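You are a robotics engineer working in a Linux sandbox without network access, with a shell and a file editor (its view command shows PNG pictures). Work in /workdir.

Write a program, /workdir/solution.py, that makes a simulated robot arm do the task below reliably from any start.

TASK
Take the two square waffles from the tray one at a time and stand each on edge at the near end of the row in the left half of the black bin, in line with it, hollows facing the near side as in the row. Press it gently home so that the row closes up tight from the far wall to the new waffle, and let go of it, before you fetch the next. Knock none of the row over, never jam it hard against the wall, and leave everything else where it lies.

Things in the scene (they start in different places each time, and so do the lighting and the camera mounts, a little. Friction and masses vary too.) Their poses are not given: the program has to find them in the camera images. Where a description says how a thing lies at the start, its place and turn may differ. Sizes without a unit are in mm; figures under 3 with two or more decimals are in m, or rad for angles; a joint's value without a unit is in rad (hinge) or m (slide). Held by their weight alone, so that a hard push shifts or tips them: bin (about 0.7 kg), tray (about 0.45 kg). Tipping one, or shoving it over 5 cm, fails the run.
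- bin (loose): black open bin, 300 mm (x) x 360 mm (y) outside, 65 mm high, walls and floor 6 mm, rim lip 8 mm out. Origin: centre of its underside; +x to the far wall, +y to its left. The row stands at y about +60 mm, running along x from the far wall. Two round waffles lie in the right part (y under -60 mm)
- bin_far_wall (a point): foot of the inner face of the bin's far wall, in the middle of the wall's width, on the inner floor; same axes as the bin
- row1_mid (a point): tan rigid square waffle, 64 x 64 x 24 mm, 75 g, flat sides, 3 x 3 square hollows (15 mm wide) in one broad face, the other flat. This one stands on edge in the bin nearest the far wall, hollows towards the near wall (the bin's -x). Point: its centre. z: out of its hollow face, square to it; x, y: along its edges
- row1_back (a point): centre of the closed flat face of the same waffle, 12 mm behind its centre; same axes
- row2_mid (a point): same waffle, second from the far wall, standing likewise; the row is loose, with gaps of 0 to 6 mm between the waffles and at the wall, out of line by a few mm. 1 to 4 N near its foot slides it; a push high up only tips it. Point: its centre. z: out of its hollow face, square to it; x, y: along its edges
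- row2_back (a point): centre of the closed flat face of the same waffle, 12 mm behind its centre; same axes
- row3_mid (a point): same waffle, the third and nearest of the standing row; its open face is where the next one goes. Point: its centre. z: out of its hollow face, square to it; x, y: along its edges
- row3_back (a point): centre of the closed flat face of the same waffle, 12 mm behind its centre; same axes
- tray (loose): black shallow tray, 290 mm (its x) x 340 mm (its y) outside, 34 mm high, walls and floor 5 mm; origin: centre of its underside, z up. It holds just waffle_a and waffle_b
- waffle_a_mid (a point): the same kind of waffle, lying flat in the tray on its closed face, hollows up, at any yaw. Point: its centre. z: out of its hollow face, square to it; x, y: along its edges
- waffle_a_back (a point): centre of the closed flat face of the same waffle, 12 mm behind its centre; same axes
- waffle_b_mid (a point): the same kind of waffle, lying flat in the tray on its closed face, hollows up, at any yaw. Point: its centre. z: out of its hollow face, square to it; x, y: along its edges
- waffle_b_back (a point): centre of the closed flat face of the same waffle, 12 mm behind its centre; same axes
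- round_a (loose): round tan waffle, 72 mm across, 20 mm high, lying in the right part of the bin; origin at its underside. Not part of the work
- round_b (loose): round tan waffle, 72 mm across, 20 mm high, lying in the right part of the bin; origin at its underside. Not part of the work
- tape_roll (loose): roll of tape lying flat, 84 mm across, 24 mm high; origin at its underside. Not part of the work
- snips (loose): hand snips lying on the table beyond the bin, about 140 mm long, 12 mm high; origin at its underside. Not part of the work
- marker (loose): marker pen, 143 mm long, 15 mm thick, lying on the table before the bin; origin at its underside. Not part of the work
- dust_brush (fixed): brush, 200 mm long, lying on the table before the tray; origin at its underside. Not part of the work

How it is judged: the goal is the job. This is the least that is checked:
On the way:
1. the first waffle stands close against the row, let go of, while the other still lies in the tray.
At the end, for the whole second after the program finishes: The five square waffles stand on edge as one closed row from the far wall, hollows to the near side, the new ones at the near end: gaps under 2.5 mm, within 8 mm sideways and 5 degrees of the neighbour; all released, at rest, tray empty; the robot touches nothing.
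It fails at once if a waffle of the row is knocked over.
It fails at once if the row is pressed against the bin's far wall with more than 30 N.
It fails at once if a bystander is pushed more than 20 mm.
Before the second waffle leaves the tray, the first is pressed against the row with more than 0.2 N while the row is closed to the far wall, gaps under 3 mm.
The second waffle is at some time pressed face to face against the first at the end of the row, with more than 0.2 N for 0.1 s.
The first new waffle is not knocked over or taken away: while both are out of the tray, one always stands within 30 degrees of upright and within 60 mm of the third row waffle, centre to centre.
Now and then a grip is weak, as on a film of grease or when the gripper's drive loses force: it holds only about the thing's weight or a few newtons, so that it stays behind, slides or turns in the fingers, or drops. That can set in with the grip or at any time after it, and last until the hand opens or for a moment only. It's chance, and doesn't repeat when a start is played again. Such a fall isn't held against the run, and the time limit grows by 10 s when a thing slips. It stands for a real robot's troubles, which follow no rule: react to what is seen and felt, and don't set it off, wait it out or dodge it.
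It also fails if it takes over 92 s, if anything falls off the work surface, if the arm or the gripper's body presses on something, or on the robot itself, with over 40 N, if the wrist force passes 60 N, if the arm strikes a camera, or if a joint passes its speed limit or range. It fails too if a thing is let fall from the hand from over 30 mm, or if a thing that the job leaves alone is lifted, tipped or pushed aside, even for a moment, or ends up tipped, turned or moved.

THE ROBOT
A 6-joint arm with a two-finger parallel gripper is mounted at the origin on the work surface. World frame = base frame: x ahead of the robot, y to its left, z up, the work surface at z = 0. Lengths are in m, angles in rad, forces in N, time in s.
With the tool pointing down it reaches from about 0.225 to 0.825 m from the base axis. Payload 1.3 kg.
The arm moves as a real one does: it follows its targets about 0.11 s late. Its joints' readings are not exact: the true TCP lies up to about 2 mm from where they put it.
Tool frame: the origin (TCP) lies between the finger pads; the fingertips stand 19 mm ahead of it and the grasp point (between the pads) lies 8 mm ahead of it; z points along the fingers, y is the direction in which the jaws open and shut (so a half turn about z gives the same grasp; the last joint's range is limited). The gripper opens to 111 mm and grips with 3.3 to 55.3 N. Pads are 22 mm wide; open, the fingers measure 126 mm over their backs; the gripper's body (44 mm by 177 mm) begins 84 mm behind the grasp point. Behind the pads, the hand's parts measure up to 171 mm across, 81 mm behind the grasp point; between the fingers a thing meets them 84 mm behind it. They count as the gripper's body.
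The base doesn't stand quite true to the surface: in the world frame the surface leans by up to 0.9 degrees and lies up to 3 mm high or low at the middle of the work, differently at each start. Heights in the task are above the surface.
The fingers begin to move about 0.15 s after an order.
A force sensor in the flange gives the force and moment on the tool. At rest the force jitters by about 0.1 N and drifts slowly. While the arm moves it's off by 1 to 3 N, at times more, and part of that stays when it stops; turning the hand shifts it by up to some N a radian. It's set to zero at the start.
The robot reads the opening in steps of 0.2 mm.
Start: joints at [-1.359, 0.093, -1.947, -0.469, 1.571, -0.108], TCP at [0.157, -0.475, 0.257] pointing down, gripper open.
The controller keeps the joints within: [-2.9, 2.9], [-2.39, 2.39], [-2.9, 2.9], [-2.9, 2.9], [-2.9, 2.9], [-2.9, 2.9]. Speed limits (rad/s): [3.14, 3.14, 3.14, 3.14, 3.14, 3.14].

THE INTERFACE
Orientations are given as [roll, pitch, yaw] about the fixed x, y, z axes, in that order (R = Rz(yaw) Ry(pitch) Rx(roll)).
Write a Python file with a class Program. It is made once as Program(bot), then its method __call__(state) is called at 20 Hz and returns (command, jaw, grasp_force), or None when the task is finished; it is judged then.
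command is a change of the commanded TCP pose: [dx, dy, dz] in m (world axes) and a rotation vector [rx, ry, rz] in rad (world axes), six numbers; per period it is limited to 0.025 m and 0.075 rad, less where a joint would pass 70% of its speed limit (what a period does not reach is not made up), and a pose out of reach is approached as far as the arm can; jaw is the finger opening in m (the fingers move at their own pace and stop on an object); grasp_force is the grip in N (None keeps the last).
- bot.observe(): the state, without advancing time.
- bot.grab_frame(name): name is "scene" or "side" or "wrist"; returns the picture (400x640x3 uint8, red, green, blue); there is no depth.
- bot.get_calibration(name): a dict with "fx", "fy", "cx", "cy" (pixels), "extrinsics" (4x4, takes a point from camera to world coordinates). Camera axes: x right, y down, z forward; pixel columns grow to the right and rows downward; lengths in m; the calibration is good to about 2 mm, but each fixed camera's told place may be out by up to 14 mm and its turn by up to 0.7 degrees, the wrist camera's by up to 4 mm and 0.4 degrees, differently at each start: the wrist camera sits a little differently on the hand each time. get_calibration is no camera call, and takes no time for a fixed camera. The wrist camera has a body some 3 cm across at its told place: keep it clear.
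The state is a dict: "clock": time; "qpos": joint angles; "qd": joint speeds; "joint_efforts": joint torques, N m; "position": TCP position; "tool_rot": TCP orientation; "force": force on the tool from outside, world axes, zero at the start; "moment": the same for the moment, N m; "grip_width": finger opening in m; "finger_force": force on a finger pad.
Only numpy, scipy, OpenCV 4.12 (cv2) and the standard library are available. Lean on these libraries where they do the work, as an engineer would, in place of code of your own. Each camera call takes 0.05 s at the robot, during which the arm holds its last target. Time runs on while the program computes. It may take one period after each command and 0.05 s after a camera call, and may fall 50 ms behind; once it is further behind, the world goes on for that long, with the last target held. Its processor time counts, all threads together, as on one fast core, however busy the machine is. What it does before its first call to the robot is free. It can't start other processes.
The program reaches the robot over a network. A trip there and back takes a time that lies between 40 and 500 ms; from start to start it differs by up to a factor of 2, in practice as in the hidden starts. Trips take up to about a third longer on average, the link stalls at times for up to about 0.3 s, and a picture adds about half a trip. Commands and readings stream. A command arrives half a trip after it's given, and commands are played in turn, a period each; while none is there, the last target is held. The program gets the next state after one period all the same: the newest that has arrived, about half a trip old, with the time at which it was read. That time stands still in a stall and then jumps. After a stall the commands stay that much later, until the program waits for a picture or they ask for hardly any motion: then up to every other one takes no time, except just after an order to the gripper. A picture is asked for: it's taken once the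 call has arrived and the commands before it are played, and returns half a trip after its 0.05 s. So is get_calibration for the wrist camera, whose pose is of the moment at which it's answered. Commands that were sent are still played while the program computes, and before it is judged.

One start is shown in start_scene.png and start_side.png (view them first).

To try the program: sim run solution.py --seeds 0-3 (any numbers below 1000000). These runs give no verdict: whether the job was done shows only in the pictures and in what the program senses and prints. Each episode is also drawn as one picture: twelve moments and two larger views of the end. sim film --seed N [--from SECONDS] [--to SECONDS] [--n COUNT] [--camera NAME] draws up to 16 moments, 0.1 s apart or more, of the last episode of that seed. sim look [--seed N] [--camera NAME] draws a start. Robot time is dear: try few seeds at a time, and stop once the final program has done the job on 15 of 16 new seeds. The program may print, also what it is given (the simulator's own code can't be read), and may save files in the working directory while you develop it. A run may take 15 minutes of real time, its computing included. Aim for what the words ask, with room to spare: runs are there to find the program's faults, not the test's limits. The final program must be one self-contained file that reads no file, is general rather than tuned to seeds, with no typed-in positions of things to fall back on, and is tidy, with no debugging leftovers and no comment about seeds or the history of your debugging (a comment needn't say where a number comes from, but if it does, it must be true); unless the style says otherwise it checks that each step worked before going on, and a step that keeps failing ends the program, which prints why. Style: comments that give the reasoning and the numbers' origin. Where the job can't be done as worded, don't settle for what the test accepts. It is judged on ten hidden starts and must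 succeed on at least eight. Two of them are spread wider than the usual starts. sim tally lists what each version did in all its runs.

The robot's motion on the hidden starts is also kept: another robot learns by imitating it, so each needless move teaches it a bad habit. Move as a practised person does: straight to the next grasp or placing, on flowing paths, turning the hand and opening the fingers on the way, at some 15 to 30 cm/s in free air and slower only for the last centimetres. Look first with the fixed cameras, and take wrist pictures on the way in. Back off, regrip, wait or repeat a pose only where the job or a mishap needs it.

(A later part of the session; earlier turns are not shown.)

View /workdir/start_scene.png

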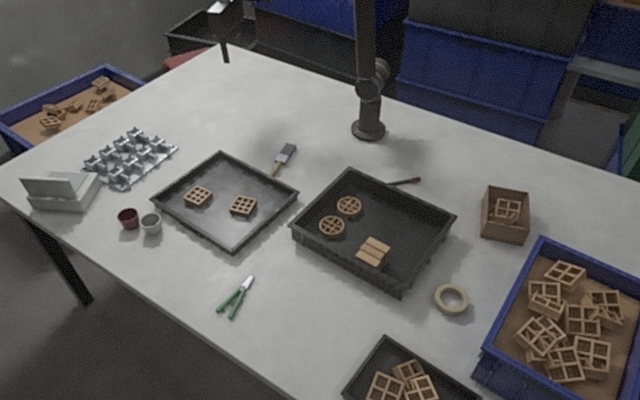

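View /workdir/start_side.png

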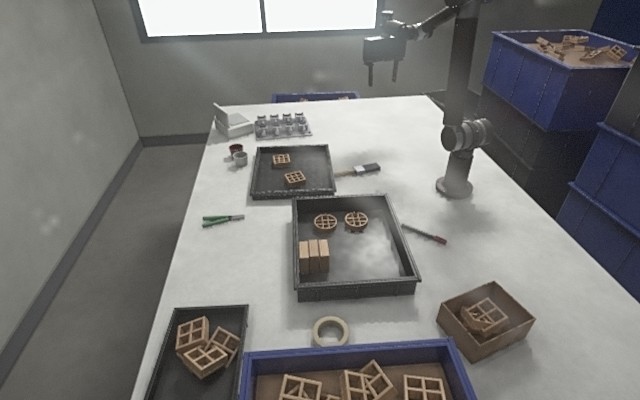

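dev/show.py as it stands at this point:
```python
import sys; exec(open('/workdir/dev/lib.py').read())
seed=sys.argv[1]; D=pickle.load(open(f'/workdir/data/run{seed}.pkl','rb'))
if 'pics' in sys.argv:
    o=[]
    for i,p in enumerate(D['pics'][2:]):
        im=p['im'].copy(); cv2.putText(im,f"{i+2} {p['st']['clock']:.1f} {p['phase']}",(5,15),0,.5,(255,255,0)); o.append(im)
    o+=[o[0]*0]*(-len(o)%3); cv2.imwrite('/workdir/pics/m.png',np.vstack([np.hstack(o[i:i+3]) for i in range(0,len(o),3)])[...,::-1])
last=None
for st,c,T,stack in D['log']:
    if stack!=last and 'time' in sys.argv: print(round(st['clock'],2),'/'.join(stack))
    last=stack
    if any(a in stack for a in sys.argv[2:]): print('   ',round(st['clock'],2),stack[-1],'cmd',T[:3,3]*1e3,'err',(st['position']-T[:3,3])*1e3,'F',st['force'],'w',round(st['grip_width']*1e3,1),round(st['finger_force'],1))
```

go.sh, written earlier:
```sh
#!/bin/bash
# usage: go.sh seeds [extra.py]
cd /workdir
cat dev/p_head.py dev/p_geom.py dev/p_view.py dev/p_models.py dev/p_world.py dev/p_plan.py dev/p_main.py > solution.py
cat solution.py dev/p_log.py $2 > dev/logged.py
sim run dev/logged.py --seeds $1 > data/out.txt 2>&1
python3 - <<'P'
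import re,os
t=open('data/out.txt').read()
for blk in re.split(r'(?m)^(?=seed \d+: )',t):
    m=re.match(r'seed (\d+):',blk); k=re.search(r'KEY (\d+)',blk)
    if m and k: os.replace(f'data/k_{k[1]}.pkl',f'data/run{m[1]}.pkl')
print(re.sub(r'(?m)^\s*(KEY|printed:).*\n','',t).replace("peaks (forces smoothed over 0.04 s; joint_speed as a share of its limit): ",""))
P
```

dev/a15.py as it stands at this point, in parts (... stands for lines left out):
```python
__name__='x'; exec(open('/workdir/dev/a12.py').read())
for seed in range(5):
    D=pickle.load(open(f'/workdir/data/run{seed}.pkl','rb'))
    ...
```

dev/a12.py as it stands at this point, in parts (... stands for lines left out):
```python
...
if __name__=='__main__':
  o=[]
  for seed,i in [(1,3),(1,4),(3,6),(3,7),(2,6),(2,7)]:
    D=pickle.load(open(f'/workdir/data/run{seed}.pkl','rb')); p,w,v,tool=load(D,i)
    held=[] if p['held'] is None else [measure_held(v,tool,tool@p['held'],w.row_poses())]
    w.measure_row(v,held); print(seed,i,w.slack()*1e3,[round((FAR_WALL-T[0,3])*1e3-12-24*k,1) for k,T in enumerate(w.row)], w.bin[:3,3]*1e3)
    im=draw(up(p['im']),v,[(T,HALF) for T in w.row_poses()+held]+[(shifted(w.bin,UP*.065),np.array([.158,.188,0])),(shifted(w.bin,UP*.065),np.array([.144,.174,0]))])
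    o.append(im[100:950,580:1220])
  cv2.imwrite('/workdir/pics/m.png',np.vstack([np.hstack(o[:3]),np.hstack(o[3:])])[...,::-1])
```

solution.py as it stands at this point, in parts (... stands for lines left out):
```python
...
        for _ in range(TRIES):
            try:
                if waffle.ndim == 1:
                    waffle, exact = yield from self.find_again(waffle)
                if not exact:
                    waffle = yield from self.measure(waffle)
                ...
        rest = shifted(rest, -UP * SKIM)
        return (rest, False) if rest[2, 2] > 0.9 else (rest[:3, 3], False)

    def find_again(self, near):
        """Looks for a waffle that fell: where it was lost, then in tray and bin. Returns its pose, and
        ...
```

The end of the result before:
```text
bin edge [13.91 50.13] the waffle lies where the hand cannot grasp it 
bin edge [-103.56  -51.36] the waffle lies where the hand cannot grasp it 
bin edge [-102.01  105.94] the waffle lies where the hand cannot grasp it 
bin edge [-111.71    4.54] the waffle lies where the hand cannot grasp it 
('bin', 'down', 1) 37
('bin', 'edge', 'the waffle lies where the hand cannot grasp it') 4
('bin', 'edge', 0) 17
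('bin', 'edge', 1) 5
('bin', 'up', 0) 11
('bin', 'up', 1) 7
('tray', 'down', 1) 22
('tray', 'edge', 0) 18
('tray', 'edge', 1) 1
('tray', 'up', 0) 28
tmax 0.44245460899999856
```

```bash
cd /workdir; cat > dev/inj_drop.py <<'E'
def inject(s,c):
    if not hasattr(s,'plan'):
        r=np.random.default_rng(int(abs(s.cal['scene']['extrinsics'][0,3])*1e8)); s.plan=(r.integers(2),r.uniform(.9,2.7)); s.n=0; s.done=0; print('inject',s.plan)
    st=s.stack()
    if 'carry' in st and len(s.world.row)==3+s.plan[0] and s.done<4:
        s.n+=1
        if s.n>s.plan[1]*20: s.done+=1; return c[0],0.067,c[2]
    return c
Program.inject=inject
E
dev/go.sh 10-15 dev/inj_drop.py
```

```text
seed 10: ran (37.93 s, 1.95 s of it while the program computed)
  {'wrist_N': 30.81, 'joint_speed': 0.66}
    inject (np.int64(0), 1.1827675078616204)
    6.8 s: the waffle slipped out of the fingers
    10.3 s: the waffle has to be laid another way first
    12.7 s: the hand bumped into something
       let_go t=23.8 felt=True slack 9.5->0.0 press-x err -0.6 z 2.1 bin moved [-0.6  0.   0.6] y [62.5, 60.9, 61.3, 62.2] yaw [0.1, 1.1, 0.3, 0.3]
       let_go t=35.4 felt=True slack 0.0->0.0 press-x err -0.7 z 2.0 bin moved [-1.2  1.8  0.3] y [62.7, 60.9, 61.3, 62.1, 61.2] yaw [-0.0, -0.3, -0.2, -0.7, 0.9]
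seed 11: ran (59.63 s, 1.18 s of it while the program computed)
  {'wrist_N': 7.33, 'joint_speed': 0.49}
    inject (np.int64(1), 1.7191885806569043)
       let_go t=10.7 felt=True slack 7.8->0.5 press-x err 0.7 z 1.9 bin moved [ 1.6  2.4 -0.4] y [60.7, 59.1, 60.7, 60.1] yaw [0.3, -0.6, 0.1, 0.7]
    19.5 s: the waffle has shifted in the fingers
    22.0 s: the waffle didn't stay as it was put down
    29.6 s: the row and the far wall can't be made out
    39.0 s: the row and the far wall can't be made out
    43.9 s: the row and the far wall can't be made out
    48.6 s: the row and the far wall can't be made out
    53.4 s: the row and the far wall can't be made out
    58.1 s: the row and the far wall can't be made out
    58.1 s: stopping, because a waffle is still not in the row after 7 tries
seed 12: ran (39.46 s, 0.86 s of it while the program computed)
  {'wrist_N': 6.24, 'joint_speed': 0.39}
    inject (np.int64(1), 1.363424627834383)
       let_go t=11.1 felt=True slack 6.9->0.3 press-x err 0.9 z 1.7 bin moved [ 2.1  1.1 -1.4] y [63.5, 62.7, 61.0, 61.5] yaw [-0.1, 0.8, 0.0, 0.8]
    19.1 s: the waffle slipped out of the fingers
    20.8 s: the waffle has to be laid another way first
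       let_go t=36.9 felt=True slack 0.0->0.0 press-x err 7.5 z 2.0 bin moved [ 1.1  1.8 -1.6] y [63.1, 62.3, 60.7, 61.2, 61.4] yaw [-0.1, -0.6, 0.1, -0.3, 0.1]
seed 13: ran (32.61 s, 0.99 s of it while the program computed)
  {'wrist_N': 7.35, 'joint_speed': 0.47}
    inject (np.int64(0), 1.8202961041166168)
    7.1 s: the waffle slipped out of the fingers
       let_go t=19.0 felt=True slack 7.9->0.3 press-x err -0.4 z 2.0 bin moved [0.9 0.7 0.1] y [61.2, 59.9, 62.0, 61.9] yaw [-0.4, -0.4, -0.2, -0.2]
       let_go t=30.1 felt=True slack 0.0->0.3 press-x err -0.4 z 1.7 bin moved [0.6 0.5 0.1] y [61.1, 59.7, 61.9, 61.7, 62.0] yaw [-0.0, -0.4, 0.2, -0.2, -0.2]
seed 14: ran (73.33 s, 2.67 s of it while the program computed)
  {'wrist_N': 7.39, 'joint_speed': 0.46}
    inject (np.int64(1), 2.6024468196145665)
       let_go t=11.2 felt=True slack 8.5->0.5 press-x err 0.5 z 1.7 bin moved [ 2.   0.5 -0.8] y [60.9, 62.1, 62.0, 63.2] yaw [-0.2, -0.4, -0.4, -0.8]
    20.3 s: the waffle slipped out of the fingers
    23.9 s: the waffle has to be laid another way first
    31.8 s: the waffle didn't stay as it was put down
    42.7 s: the row and the far wall can't be made out
    52.1 s: the row and the far wall can't be made out
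    54.3 s: the waffle didn't stay as it was put down
    62.4 s: the row and the far wall can't be made out
    71.8 s: the row and the far wall can't be made out
    71.8 s: stopping, because a waffle is still not in the row after 7 tries
seed 15: ran (46.84 s, 2.12 s of it while the program computed)
  {'wrist_N': 6.67, 'joint_speed': 0.41}
    inject (np.int64(0), 1.1728206373391927)
    6.8 s: the waffle slipped out of the fingers
    10.0 s: the waffle has to be laid another way first
    17.7 s: the waffle didn't stay as it was put down
       let_go t=32.1 felt=True slack 9.2->0.0 press-x err -0.8 z 1.8 bin moved [-0.6  1.8  1. ] y [60.3, 59.2, 54.7, 56.5] yaw [-0.3, -0.2, -0.6, -1.0]
       let_go t=44.3 felt=True slack 0.0->0.7 press-x err -0.6 z 1.5 bin moved [0.4 1.8 0.5] y [60.5, 59.4, 55.0, 56.9, 57.2] yaw [0.4, -0.4, -0.1, 0.1, -0.7]
seed 10 drawn, picture: /workdir/pics/film_42_10.png
seed 11 drawn, picture: /workdir/pics/film_42_11.png
seed 12 drawn, picture: /workdir/pics/film_42_12.png
seed 13 drawn, picture: /workdir/pics/film_42_13.png
seed 14 drawn, picture: /workdir/pics/film_42_14.png
seed 15 drawn, picture: /workdir/pics/film_42_15.png
6 run
```

```bash
cd /workdir; cat > dev/sh2.py <<'E'
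import sys; __name__='x'; exec(open('/workdir/dev/a12.py').read())
o=[]
for arg in sys.argv[1:]:
    seed,r=arg.split(':'); a,b=map(int,r.split('-')); D=pickle.load(open(f'/workdir/data/run{seed}.pkl','rb'))
    for i in range(a,min(b+1,len(D['pics']))):
        p,w,v,tool=load(D,i); im=p['im'].copy()
        if p['n']=='wrist': draw(im,v,[(T,HALF) for T in w.row_poses()+([] if p['held'] is None else [tool@p['held']])],1)
        cv2.putText(im,f"{seed}:{i} {p['st']['clock']:.1f} {p['phase']}",(5,15),0,.5,(255,255,0)); o.append(im)
o+=[o[0]*0]*(-len(o)%3); cv2.imwrite('/workdir/pics/m.png',np.vstack([np.hstack(o[i:i+3]) for i in range(0,len(o),3)])[...,::-1])
E
python3 dev/sh2.py 11:6-13 10:3-8; cp pics/m.png pics/m2.png; python3 dev/sh2.py 14:6-14 15:3-8
```

View /workdir/pics/m2.png

View /workdir/pics/m.png

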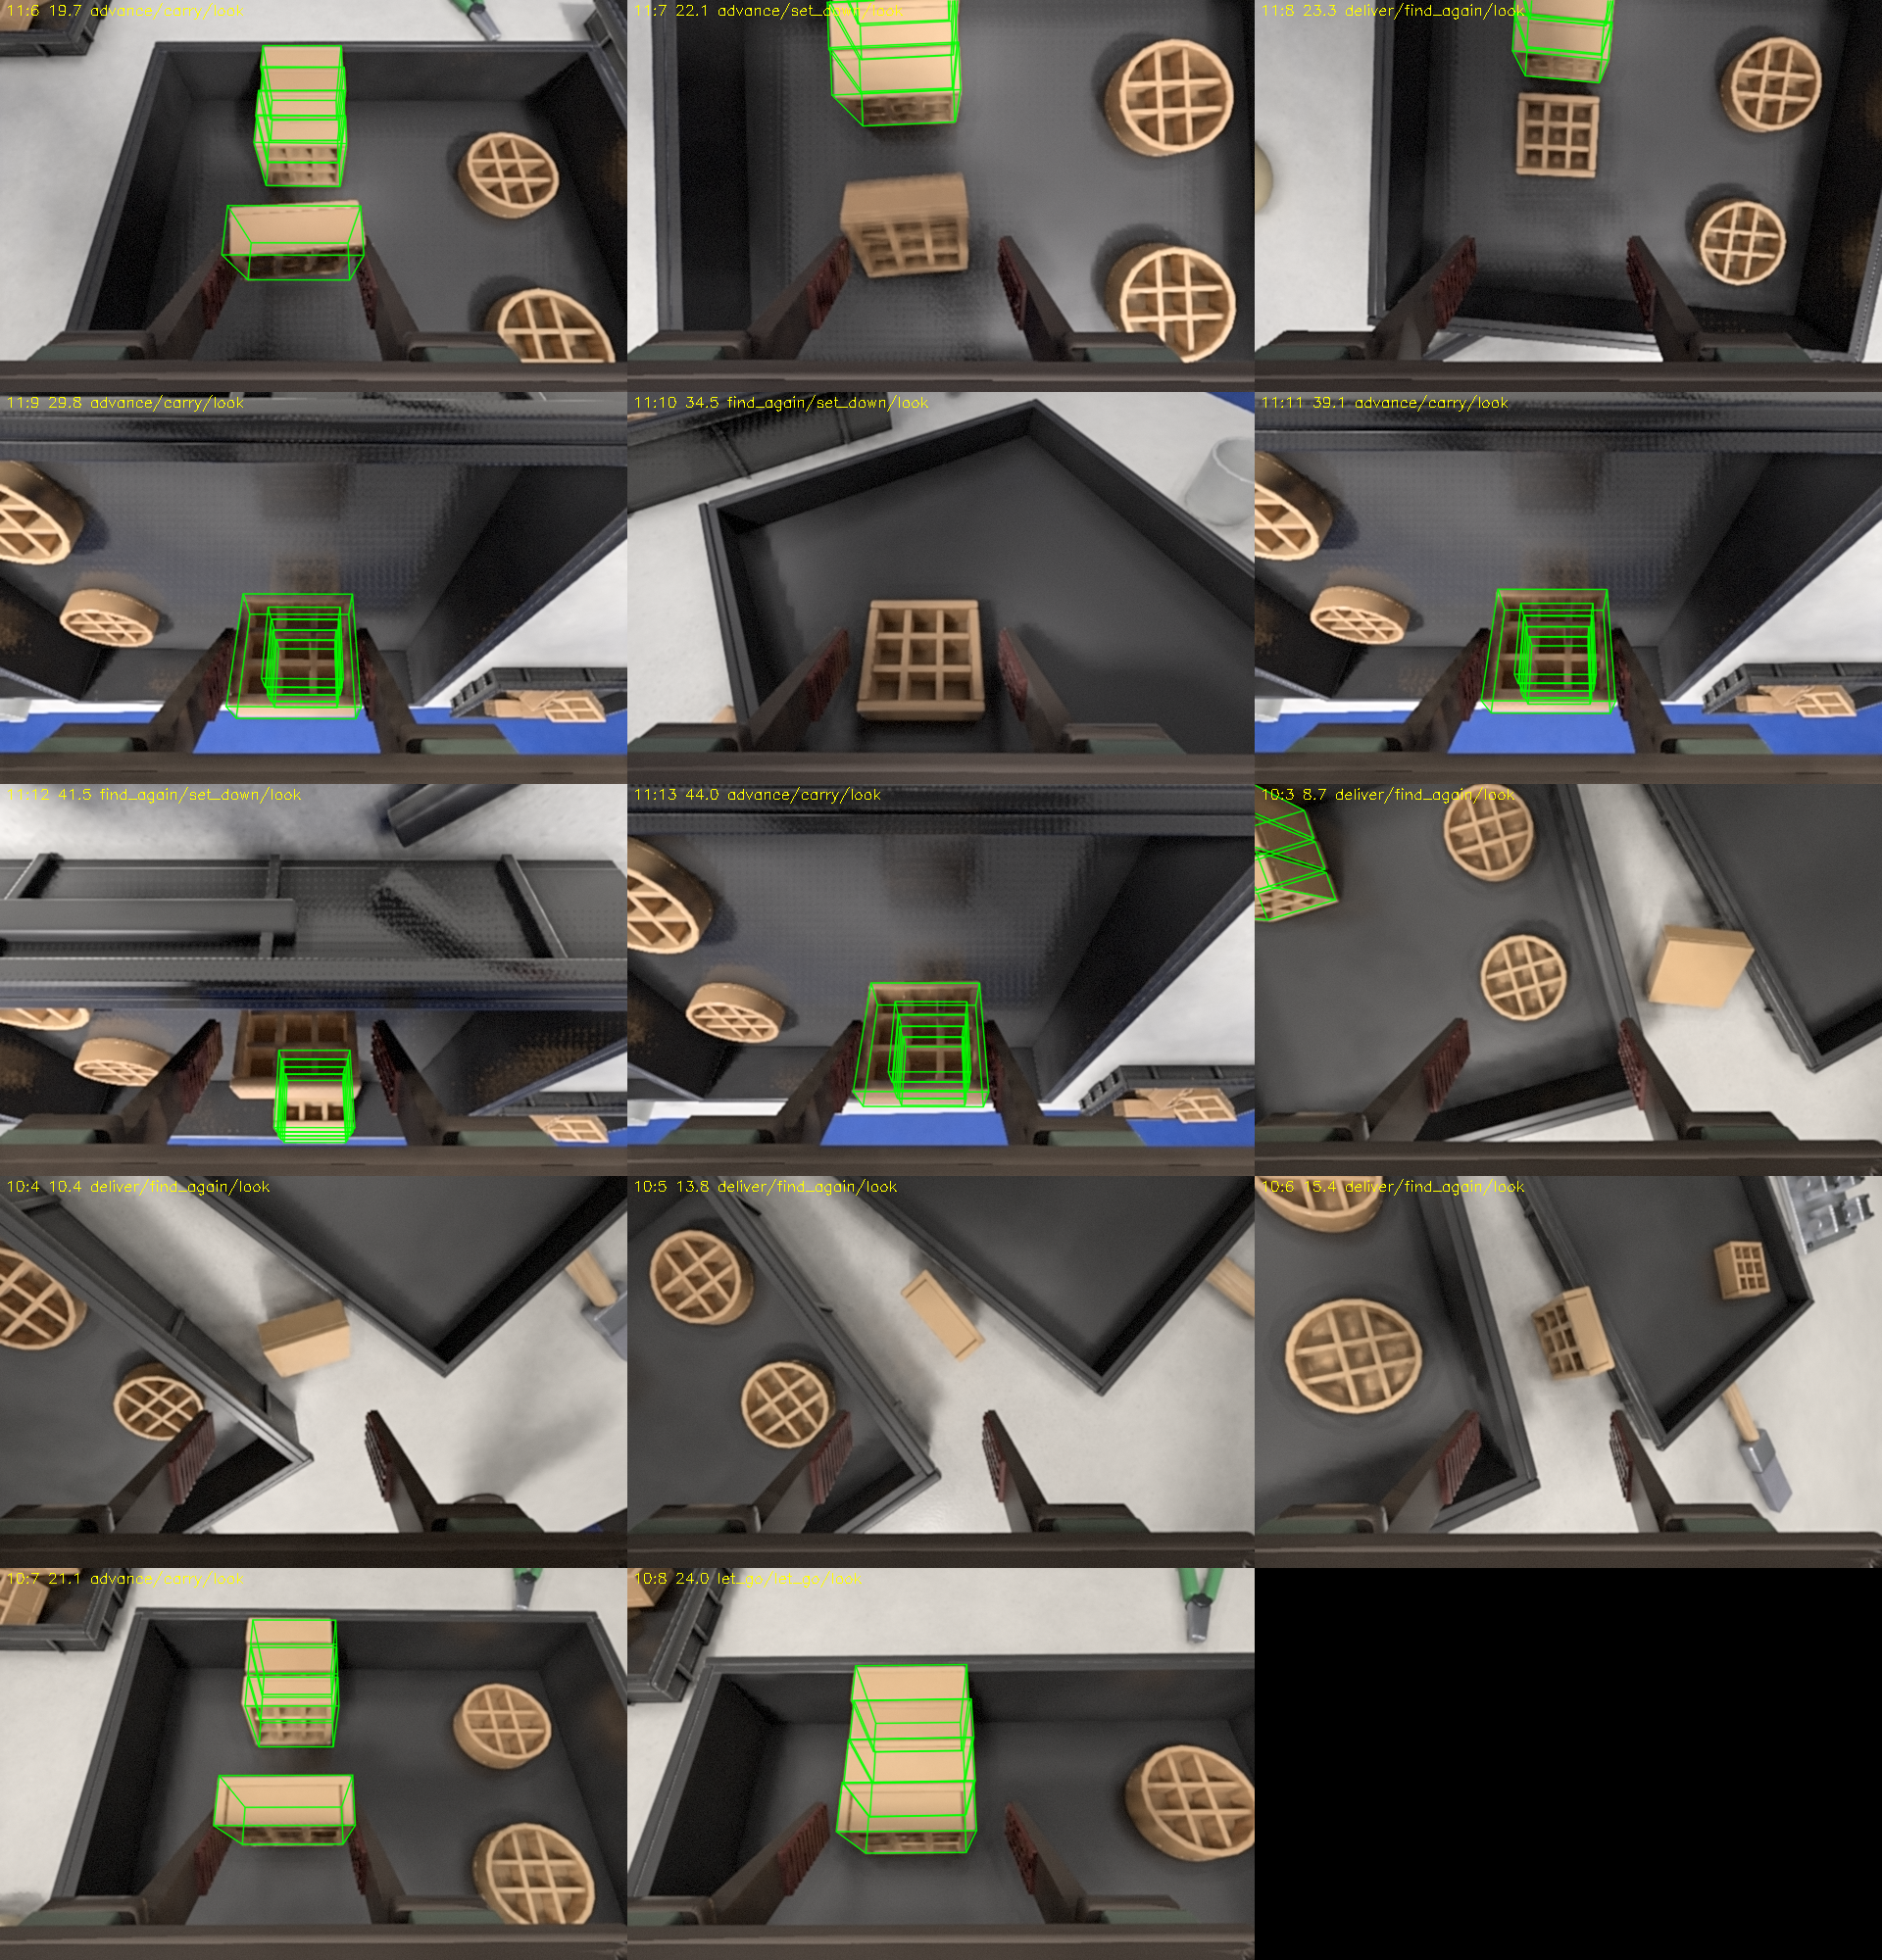

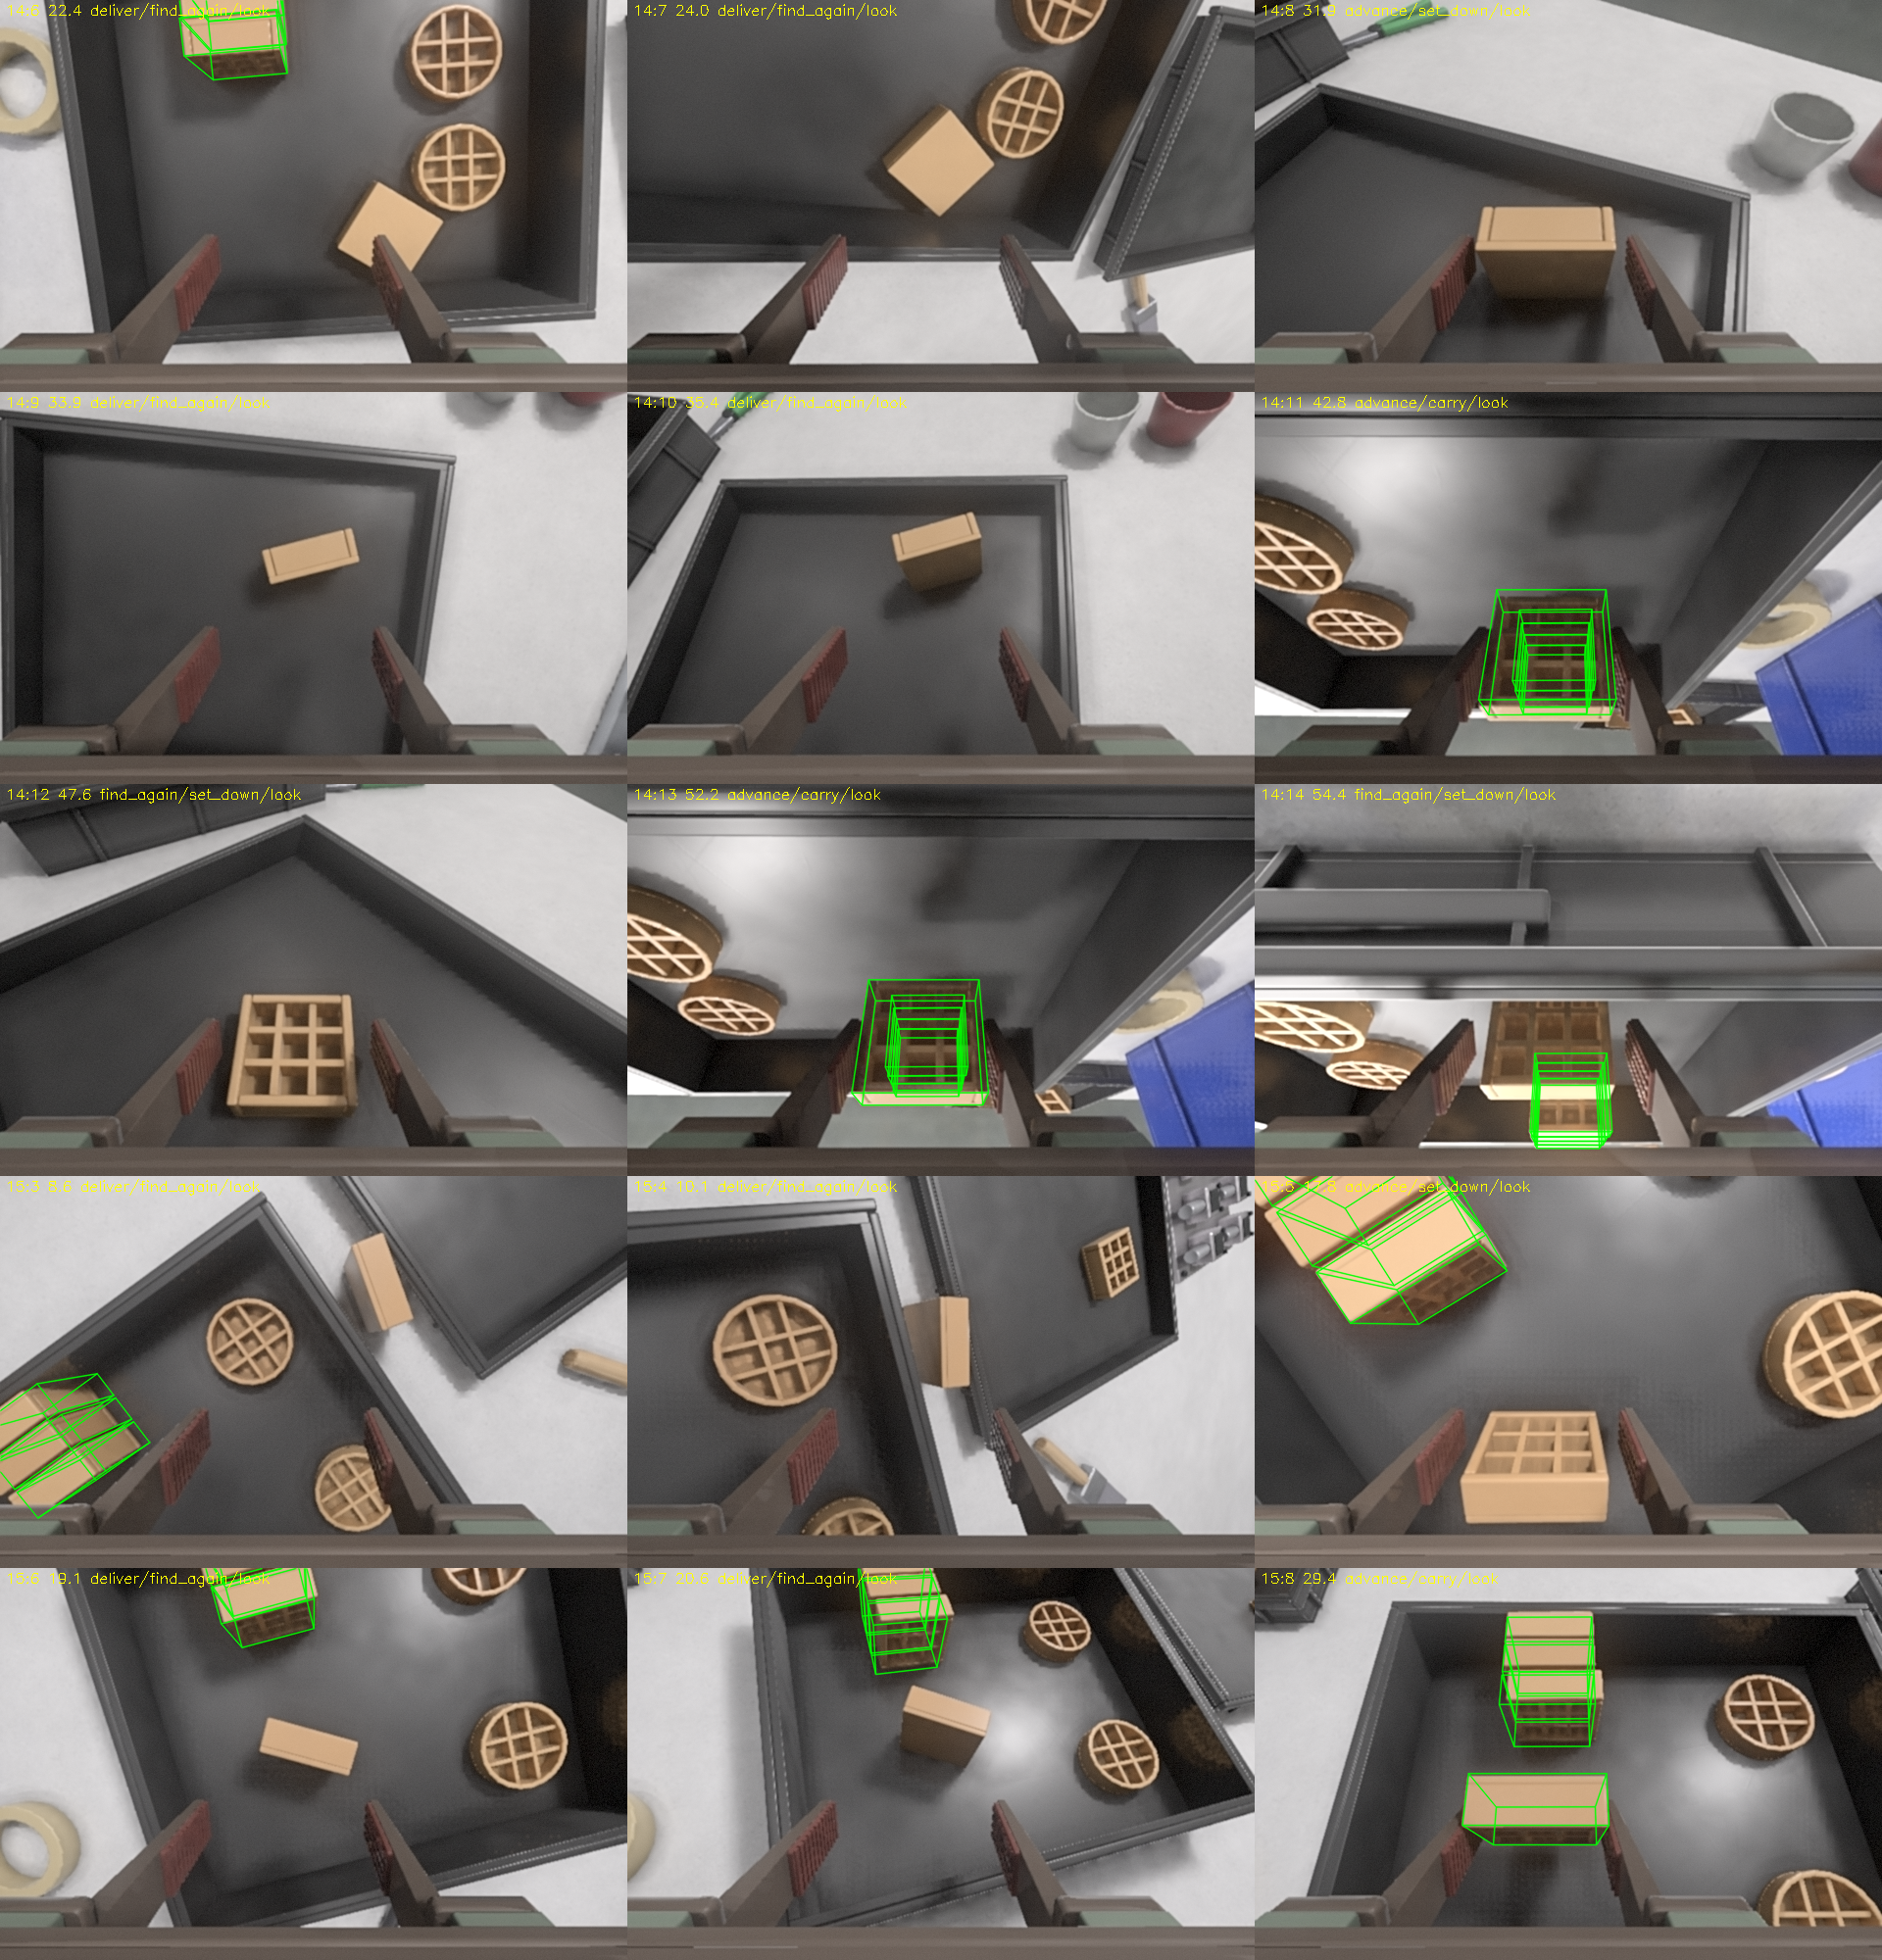

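```bash
cd /workdir; cat > dev/a18.py <<'E'
import sys; __name__='x'; exec(open('/workdir/dev/a12.py').read())
_g=grid_contrast
def grid_contrast(v,T):
    r=_g(v,T)
    if len(T)==1: print('    grid',r.round(3)*1000)
    return r
o=[]
def crop(p,v,T,col=(0,255,0),k=3):
    im=draw(up(p['im'],k),v,[(T,HALF)],k,col); u=(v.project(T[:3,3])*k).astype(int); u=np.clip(u,240,[640*k-240,400*k-240]); return im[u[1]-240:u[1]+240,u[0]-240:u[0]+240]
for seed,ids in [(10,[3,4]),(10,[5,6]),(11,[8]),(12,[6,7]),(13,[3,4]),(14,[6,7]),(14,[9,10]),(15,[3,4]),(15,[6,7]),(6,[4,5])]:
    D=pickle.load(open(f'/workdir/data/run{seed}.pkl','rb')); ids=[i for i in ids if 'find_again' in D['pics'][i]['phase']]
    L=[load(D,i) for i in ids]; w=L[-1][1]; w.loose=L[0][1].loose; v=L[0][2]
    print(seed,ids); W=find_fallen(w,[v],v.at_height(np.array([319.,165]),.02),.18)
    for n in range(len(L)):
        if n: W=find_fallen(w,[l[2] for l in L],W[:3,3],.03)
        if W is None: print('none'); break
        print('   ',W[:3,3]*1e3,'zrow',W[2,:3],'low',apply(W,corners(HALF))[:,2].min()*1e3-w.floor_under(W[:3,3])*1e3)
    if W is not None: o+=[crop(l[0],l[2],W) for l in L]
for seed,i in [(14,8),(15,5)]:
    D=pickle.load(open(f'/workdir/data/run{seed}.pkl','rb')); p,w,v,tool=load(D,i)
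    v1=load(D,i+1)[2];W=find_fallen(w,[v1,load(D,i+2)[2]],v1.at_height(np.array([319.,165]),.02),.05)
    T,q=fit_loose(w,[v],W,[6 * MM, 6 * MM, 2 * MM, 0.3 * DEG, 0.3 * DEG, 5 * DEG], (16, 8, 4, 3)); print(seed,q,(T-W)[:3,3]*1e3,(inv(tool)@W)[:3,3]*1e3,W[2,:3]); o.append(crop(p,v,T,k=2))
o+=[o[0]*0]*(-len(o)%4); cv2.imwrite('/workdir/pics/m.png',np.vstack([np.hstack(o[i:i+4]) for i in range(0,len(o),4)])[...,::-1])
E
python3 dev/a18.py; python3 dev/show.py 10 grasp | awk '$1>11.4 && $1<13' ; python3 dev/show.py 12 press | awk '$1>33' | tail -40
```

View /workdir/pics/m.png

```text
10 [3, 4]
    grid [7.]
    [440.09 -36.45  23.82] zrow [-0.02 -0.58 -0.82] low -4.740786413611439
    grid [6.]
    [441.75 -32.99  30.11] zrow [-0.6  -0.01 -0.8 ] low 1.0892035703204872
10 [5, 6]
    grid [4.]
    [452.25 -42.88  29.71] zrow [-1.  0. -0.] low -2.0419328511167745
    grid [175.]
    [451.66 -43.54  31.86] zrow [-1.    0.02 -0.02] low -0.6929728431247507
11 [8]
    grid [265.]
    [482.42 223.04  16.04] zrow [ 0. -0.  1.] low 0.8492410545723108
12 [6]
    grid [329.]
    [426.07  23.64  10.28] zrow [-0. -0.  1.] low -3.6469244292996494
13 [3, 4]
    grid [176.]
    [536.72  -3.01  27.88] zrow [-0.4  -0.    0.92] low -1.8513458266738936
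    grid [173.]
    [536.46  -0.99  30.46] zrow [0.01 0.42 0.91] low -0.21411549198596713
14 [6, 7]
    grid [4.]
    [411.3  261.78  14.64] zrow [-0.04  0.04 -1.  ] low -4.1610752228994645
    grid [4.]
    [410.1  260.9   14.25] zrow [ 0.  0. -1.] low -2.148687649627874
14 [9, 10]
    grid [16.]
    [ 579.17 -190.66   38.75] zrow [-1. -0. -0.] low -0.10869112468358644
    grid [34.]
    [ 579.32 -190.74   37.38] zrow [-1.  0.  0.] low -1.5224406366862757
15 [3, 4]
    grid [17.]
    [526.27 -74.74  22.04] zrow [-0.97 -0.08  0.22] low -9.174085716358535
    grid [24.]
    [528.61 -72.7   24.65] zrow [-0.99 -0.    0.16] low -3.9168904506505395
15 [6, 7]
    grid [7.]
    [466.78 218.52  36.99] zrow [-1. -0. -0.] low 3.9789190984939267
    grid [27.]
    [466.75 218.33  36.27] zrow [-1.  0.  0.] low 3.1979750278073182
6 [4, 5]
    grid [22.]
    [486.14 246.05  41.31] zrow [-1.  0.  0.] low 2.183144225808298
    grid [28.]
    [484.94 246.33  41.17] zrow [-1.   -0.01  0.04] low 1.3980922557809956
    grid [34.]
14 0.7571428571428571 [ 0.88 -0.62 -0.11] [-3.49 -1.73 18.47] [-1.  0.  0.]
    grid [27.]
15 0.45588235294117646 [-1.7   3.23 -0.18] [-7.84  0.33 13.67] [-1.  0.  0.]
    11.43 move cmd [457.43 -31.42 120.08] err [ 7.33  9.67 17.34] F [-0.35 -1.08  1.  ] w 72.9 0.0
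    11.47 move cmd [456.41 -33.35 111.43] err [ 7.63 10.35 23.08] F [-0.13 -0.94  0.52] w 72.9 0.0
    11.53 move cmd [455.45 -35.19 101.16] err [ 7.56 10.65 29.87] F [ 0.1  -1.27 -0.29] w 72.9 0.0
    11.57 move cmd [454.82 -36.4   92.16] err [ 8.   10.1  35.94] F [-0.24 -1.18  1.66] w 72.9 0.0
    11.62 move cmd [454.43 -37.14  84.7 ] err [ 8.58  9.58 38.01] F [ 0.41 -1.86  1.99] w 72.9 0.0
    11.68 move cmd [454.18 -37.61  78.49] err [ 7.31  9.13 35.5 ] F [-0.61 -1.39  0.32] w 72.9 0.0
    11.72 move cmd [454.04 -37.88  73.44] err [ 6.09  8.52 31.05] F [-0.66 -1.83  0.31] w 72.9 0.0
    11.78 move cmd [453.96 -38.04  69.26] err [ 5.5   7.34 26.74] F [ 0.46 -0.95  0.18] w 72.9 0.0
    11.82 move cmd [453.91 -38.13  65.82] err [ 5.16  6.38 22.73] F [ 0.09 -1.31 -0.28] w 72.9 0.0
    11.88 move cmd [453.88 -38.19  62.9 ] err [ 4.86  5.7  19.25] F [ 0.12 -1.93  0.38] w 72.9 0.0
    11.92 move cmd [453.87 -38.2   61.07] err [ 4.78  5.38 16.61] F [-0.04 -2.   -0.19] w 72.9 0.0
    11.97 move cmd [453.87 -38.21  59.72] err [ 6.01  4.62 14.57] F [-3.51  0.34  9.04] w 72.9 4.2
    12.02 move cmd [453.87 -38.21  59.72] err [ 6.96  4.03 13.2 ] F [-7.93  3.92 19.54] w 72.9 8.9
    12.07 move cmd [453.87 -38.2   61.07] err [ 7.45  2.39 10.79] F [-13.76   6.22  29.41] w 72.9 13.9
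    12.12 move cmd [453.88 -38.19  62.9 ] err [ 7.34 -2.77  7.82] F [-12.1   -1.02  25.81] w 73.1 12.6
    12.18 move cmd [453.91 -38.13  65.82] err [ 6.46 -4.54  1.44] F [ 1.69 -4.49  2.47] w 73.1 0.0
    12.22 move cmd [453.96 -38.04  69.26] err [ 3.5  -3.03 -6.18] F [-1.01 -7.39 -2.51] w 72.9 0.0
    12.28 move cmd [454.04 -37.88  73.44] err [ 5.8   5.23 -9.01] F [2.3  0.6  1.28] w 72.9 0.0
    12.32 move cmd [454.18 -37.61  78.49] err [  3.01   4.62 -15.38] F [-0.3   0.85  0.47] w 72.9 0.2
    12.38 move cmd [454.43 -37.14  84.7 ] err [  0.02  -2.58 -21.39] F [-0.26 -3.33 -0.79] w 72.9 0.0
    12.43 move cmd [454.82 -36.4   92.16] err [ -0.47  -4.09 -25.29] F [ 0.81 -2.88  1.14] w 72.9 0.0
    12.47 move cmd [455.45 -35.19 101.16] err [ -3.18  -4.06 -31.08] F [-1.12 -1.18 -0.41] w 72.9 0.1
    12.53 move cmd [456.41 -33.35 111.43] err [ -5.04  -2.63 -37.43] F [-0.27 -1.05 -1.2 ] w 72.9 0.0
    12.57 move cmd [457.43 -31.42 120.08] err [ -6.19  -4.89 -41.  ] F [-1.12 -1.87 -0.53] w 72.9 0.0
    12.62 move cmd [458.36 -29.64 126.89] err [ -6.54  -5.85 -39.24] F [ 0.21 -1.77 -0.52] w 72.9 0.0
    12.68 move cmd [459.21 -28.01 132.13] err [ -6.88  -6.32 -36.  ] F [ 0.59 -2.23 -1.12] w 72.9 0.0
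    34.4 press cmd [495.15 352.17  56.32] err [-2.28  0.37  0.41] F [ 0.96 -1.17 -1.09] w 63.8 21.1
    34.46 press cmd [495.55 352.14  56.32] err [-1.78  0.27  0.34] F [ 0.97 -1.09 -1.19] w 63.8 21.1
    34.5 press cmd [495.89 352.11  56.32] err [-1.62  0.27  0.29] F [ 0.95 -1.14 -1.25] w 63.8 21.1
    34.55 press cmd [496.19 352.08  56.32] err [-1.36  0.25  0.24] F [ 1.08 -0.91 -1.51] w 63.8 21.1
    34.6 press cmd [496.48 352.06  56.32] err [-1.19  0.21  0.2 ] F [ 1.21 -1.15 -1.27] w 63.8 21.1
    34.66 press cmd [496.78 352.03  56.32] err [-1.06  0.22  0.16] F [ 0.92 -0.97 -1.25] w 63.8 21.1
    34.71 press cmd [497.08 352.01  56.32] err [-1.02  0.2   0.11] F [ 1.37 -1.22 -1.32] w 63.8 21.1
    34.75 press cmd [497.38 351.98  56.32] err [-1.07  0.23  0.09] F [ 1.38 -1.12 -0.96] w 63.8 21.1
    34.8 press cmd [497.68 351.95  56.33] err [-1.06  0.22  0.07] F [ 1.52 -1.49 -1.11] w 63.8 21.1
    34.86 press cmd [497.98 351.93  56.33] err [-1.    0.22  0.07] F [ 1.01 -1.06 -1.32] w 63.8 21.1
    34.9 press cmd [498.28 351.9   56.33] err [-1.06  0.21  0.06] F [ 0.97 -1.09 -0.99] w 63.8 21.1
    34.96 press cmd [498.58 351.88  56.33] err [-1.01  0.2   0.06] F [ 1.   -1.27 -0.92] w 63.8 21.1
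    35.0 press cmd [498.88 351.85  56.33] err [-1.11  0.25  0.04] F [ 0.65 -0.95 -1.15] w 63.8 21.1
    35.06 press cmd [499.17 351.82  56.33] err [-1.08  0.26  0.02] F [ 0.67 -0.82 -0.97] w 63.8 21.1
    35.1 press cmd [499.47 351.8   56.33] err [-1.12  0.27  0.04] F [ 0.9  -1.03 -1.52] w 63.8 21.1
    35.16 press cmd [499.77 351.77  56.33] err [-1.07  0.2   0.  ] F [ 0.69 -1.19 -1.25] w 63.8 21.1
    35.2 press cmd [500.07 351.75  56.33] err [-1.16  0.26  0.02] F [ 0.49 -1.34 -1.19] w 63.8 21.1
    35.26 press cmd [500.37 351.72  56.33] err [-1.26  0.36 -0.02] F [ 0.24 -1.7  -0.91] w 63.8 21.1
    35.3 press cmd [500.67 351.69  56.33] err [-1.47  0.5  -0.06] F [-0.42 -1.64 -1.01] w 63.8 21.1
    35.36 press cmd [500.97 351.67  56.33] err [-1.63  0.61 -0.08] F [-0.63 -1.92 -0.97] w 63.8 21.1
    35.41 press cmd [501.27 351.64  56.33] err [-1.8   0.82 -0.17] F [-0.7  -1.37 -0.87] w 63.8 21.1
    35.46 press cmd [501.57 351.62  56.33] err [-2.02  0.95 -0.18] F [-1.02 -1.64 -0.78] w 63.8 21.1
    35.5 press cmd [501.86 351.59  56.33] err [-2.22  1.3  -0.31] F [-0.69 -1.34 -0.89] w 63.8 21.1
    35.55 press cmd [502.16 351.56  56.33] err [-2.4   1.43 -0.28] F [-0.63 -1.27 -0.61] w 63.8 21.1
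    35.6 press cmd [502.46 351.54  56.34] err [-2.48  1.6  -0.26] F [-0.7  -1.35 -0.94] w 63.8 21.1
    35.65 press cmd [502.76 351.51  56.34] err [-2.47  1.74 -0.19] F [-0.97 -1.8  -0.97] w 63.8 21.1
    35.7 press cmd [503.06 351.49  56.34] err [-2.39  1.79 -0.03] F [-0.92 -1.51 -0.31] w 63.8 21.1
    35.75 press cmd [503.36 351.46  56.34] err [-2.29  1.86  0.09] F [-0.96 -1.78 -0.38] w 63.8 21.1
    35.81 press cmd [503.66 351.43  56.34] err [-2.18  1.9   0.19] F [-0.58 -1.62 -0.5 ] w 63.8 21.1
    35.85 press cmd [503.96 351.41  56.34] err [-2.25  1.98  0.16] F [-0.5  -1.6  -0.63] w 63.8 21.1
    35.91 press cmd [504.25 351.38  56.34] err [-2.3   2.12  0.13] F [-0.97 -1.52 -0.91] w 63.8 21.1
    35.96 press cmd [504.55 351.35  56.34] err [-2.12  2.13  0.19] F [-0.78 -0.69 -0.65] w 63.8 21.1
    36.0 press cmd [504.85 351.33  56.34] err [-1.93  2.09  0.36] F [-1.09 -0.54 -0.13] w 63.8 21.1
    36.05 press cmd [505.15 351.3   56.34] err [-1.81  2.03  0.35] F [-0.85 -0.38 -0.26] w 63.8 21.1
    36.1 press cmd [505.45 351.28  56.34] err [-1.71  1.86  0.21] F [-0.99 -0.56 -0.51] w 63.8 21.1
    36.16 press cmd [505.75 351.25  56.34] err [-1.61  1.62  0.05] F [-0.71  0.21 -0.73] w 63.8 21.1
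    36.21 press cmd [506.05 351.22  56.34] err [-1.51  1.35 -0.04] F [-0.5   0.03 -0.5 ] w 63.8 21.1
    36.25 press cmd [506.35 351.2   56.34] err [-1.48  1.14 -0.07] F [-0.71  0.37 -0.41] w 63.8 21.1
    36.31 press cmd [506.65 351.17  56.34] err [-1.31  1.07  0.08] F [-2.43  0.12  0.49] w 63.8 35.0
    36.36 press cmd [506.94 351.15  56.34] err [-1.63  1.09  0.07] F [-2.46 -0.03  0.17] w 63.8 35.0
```

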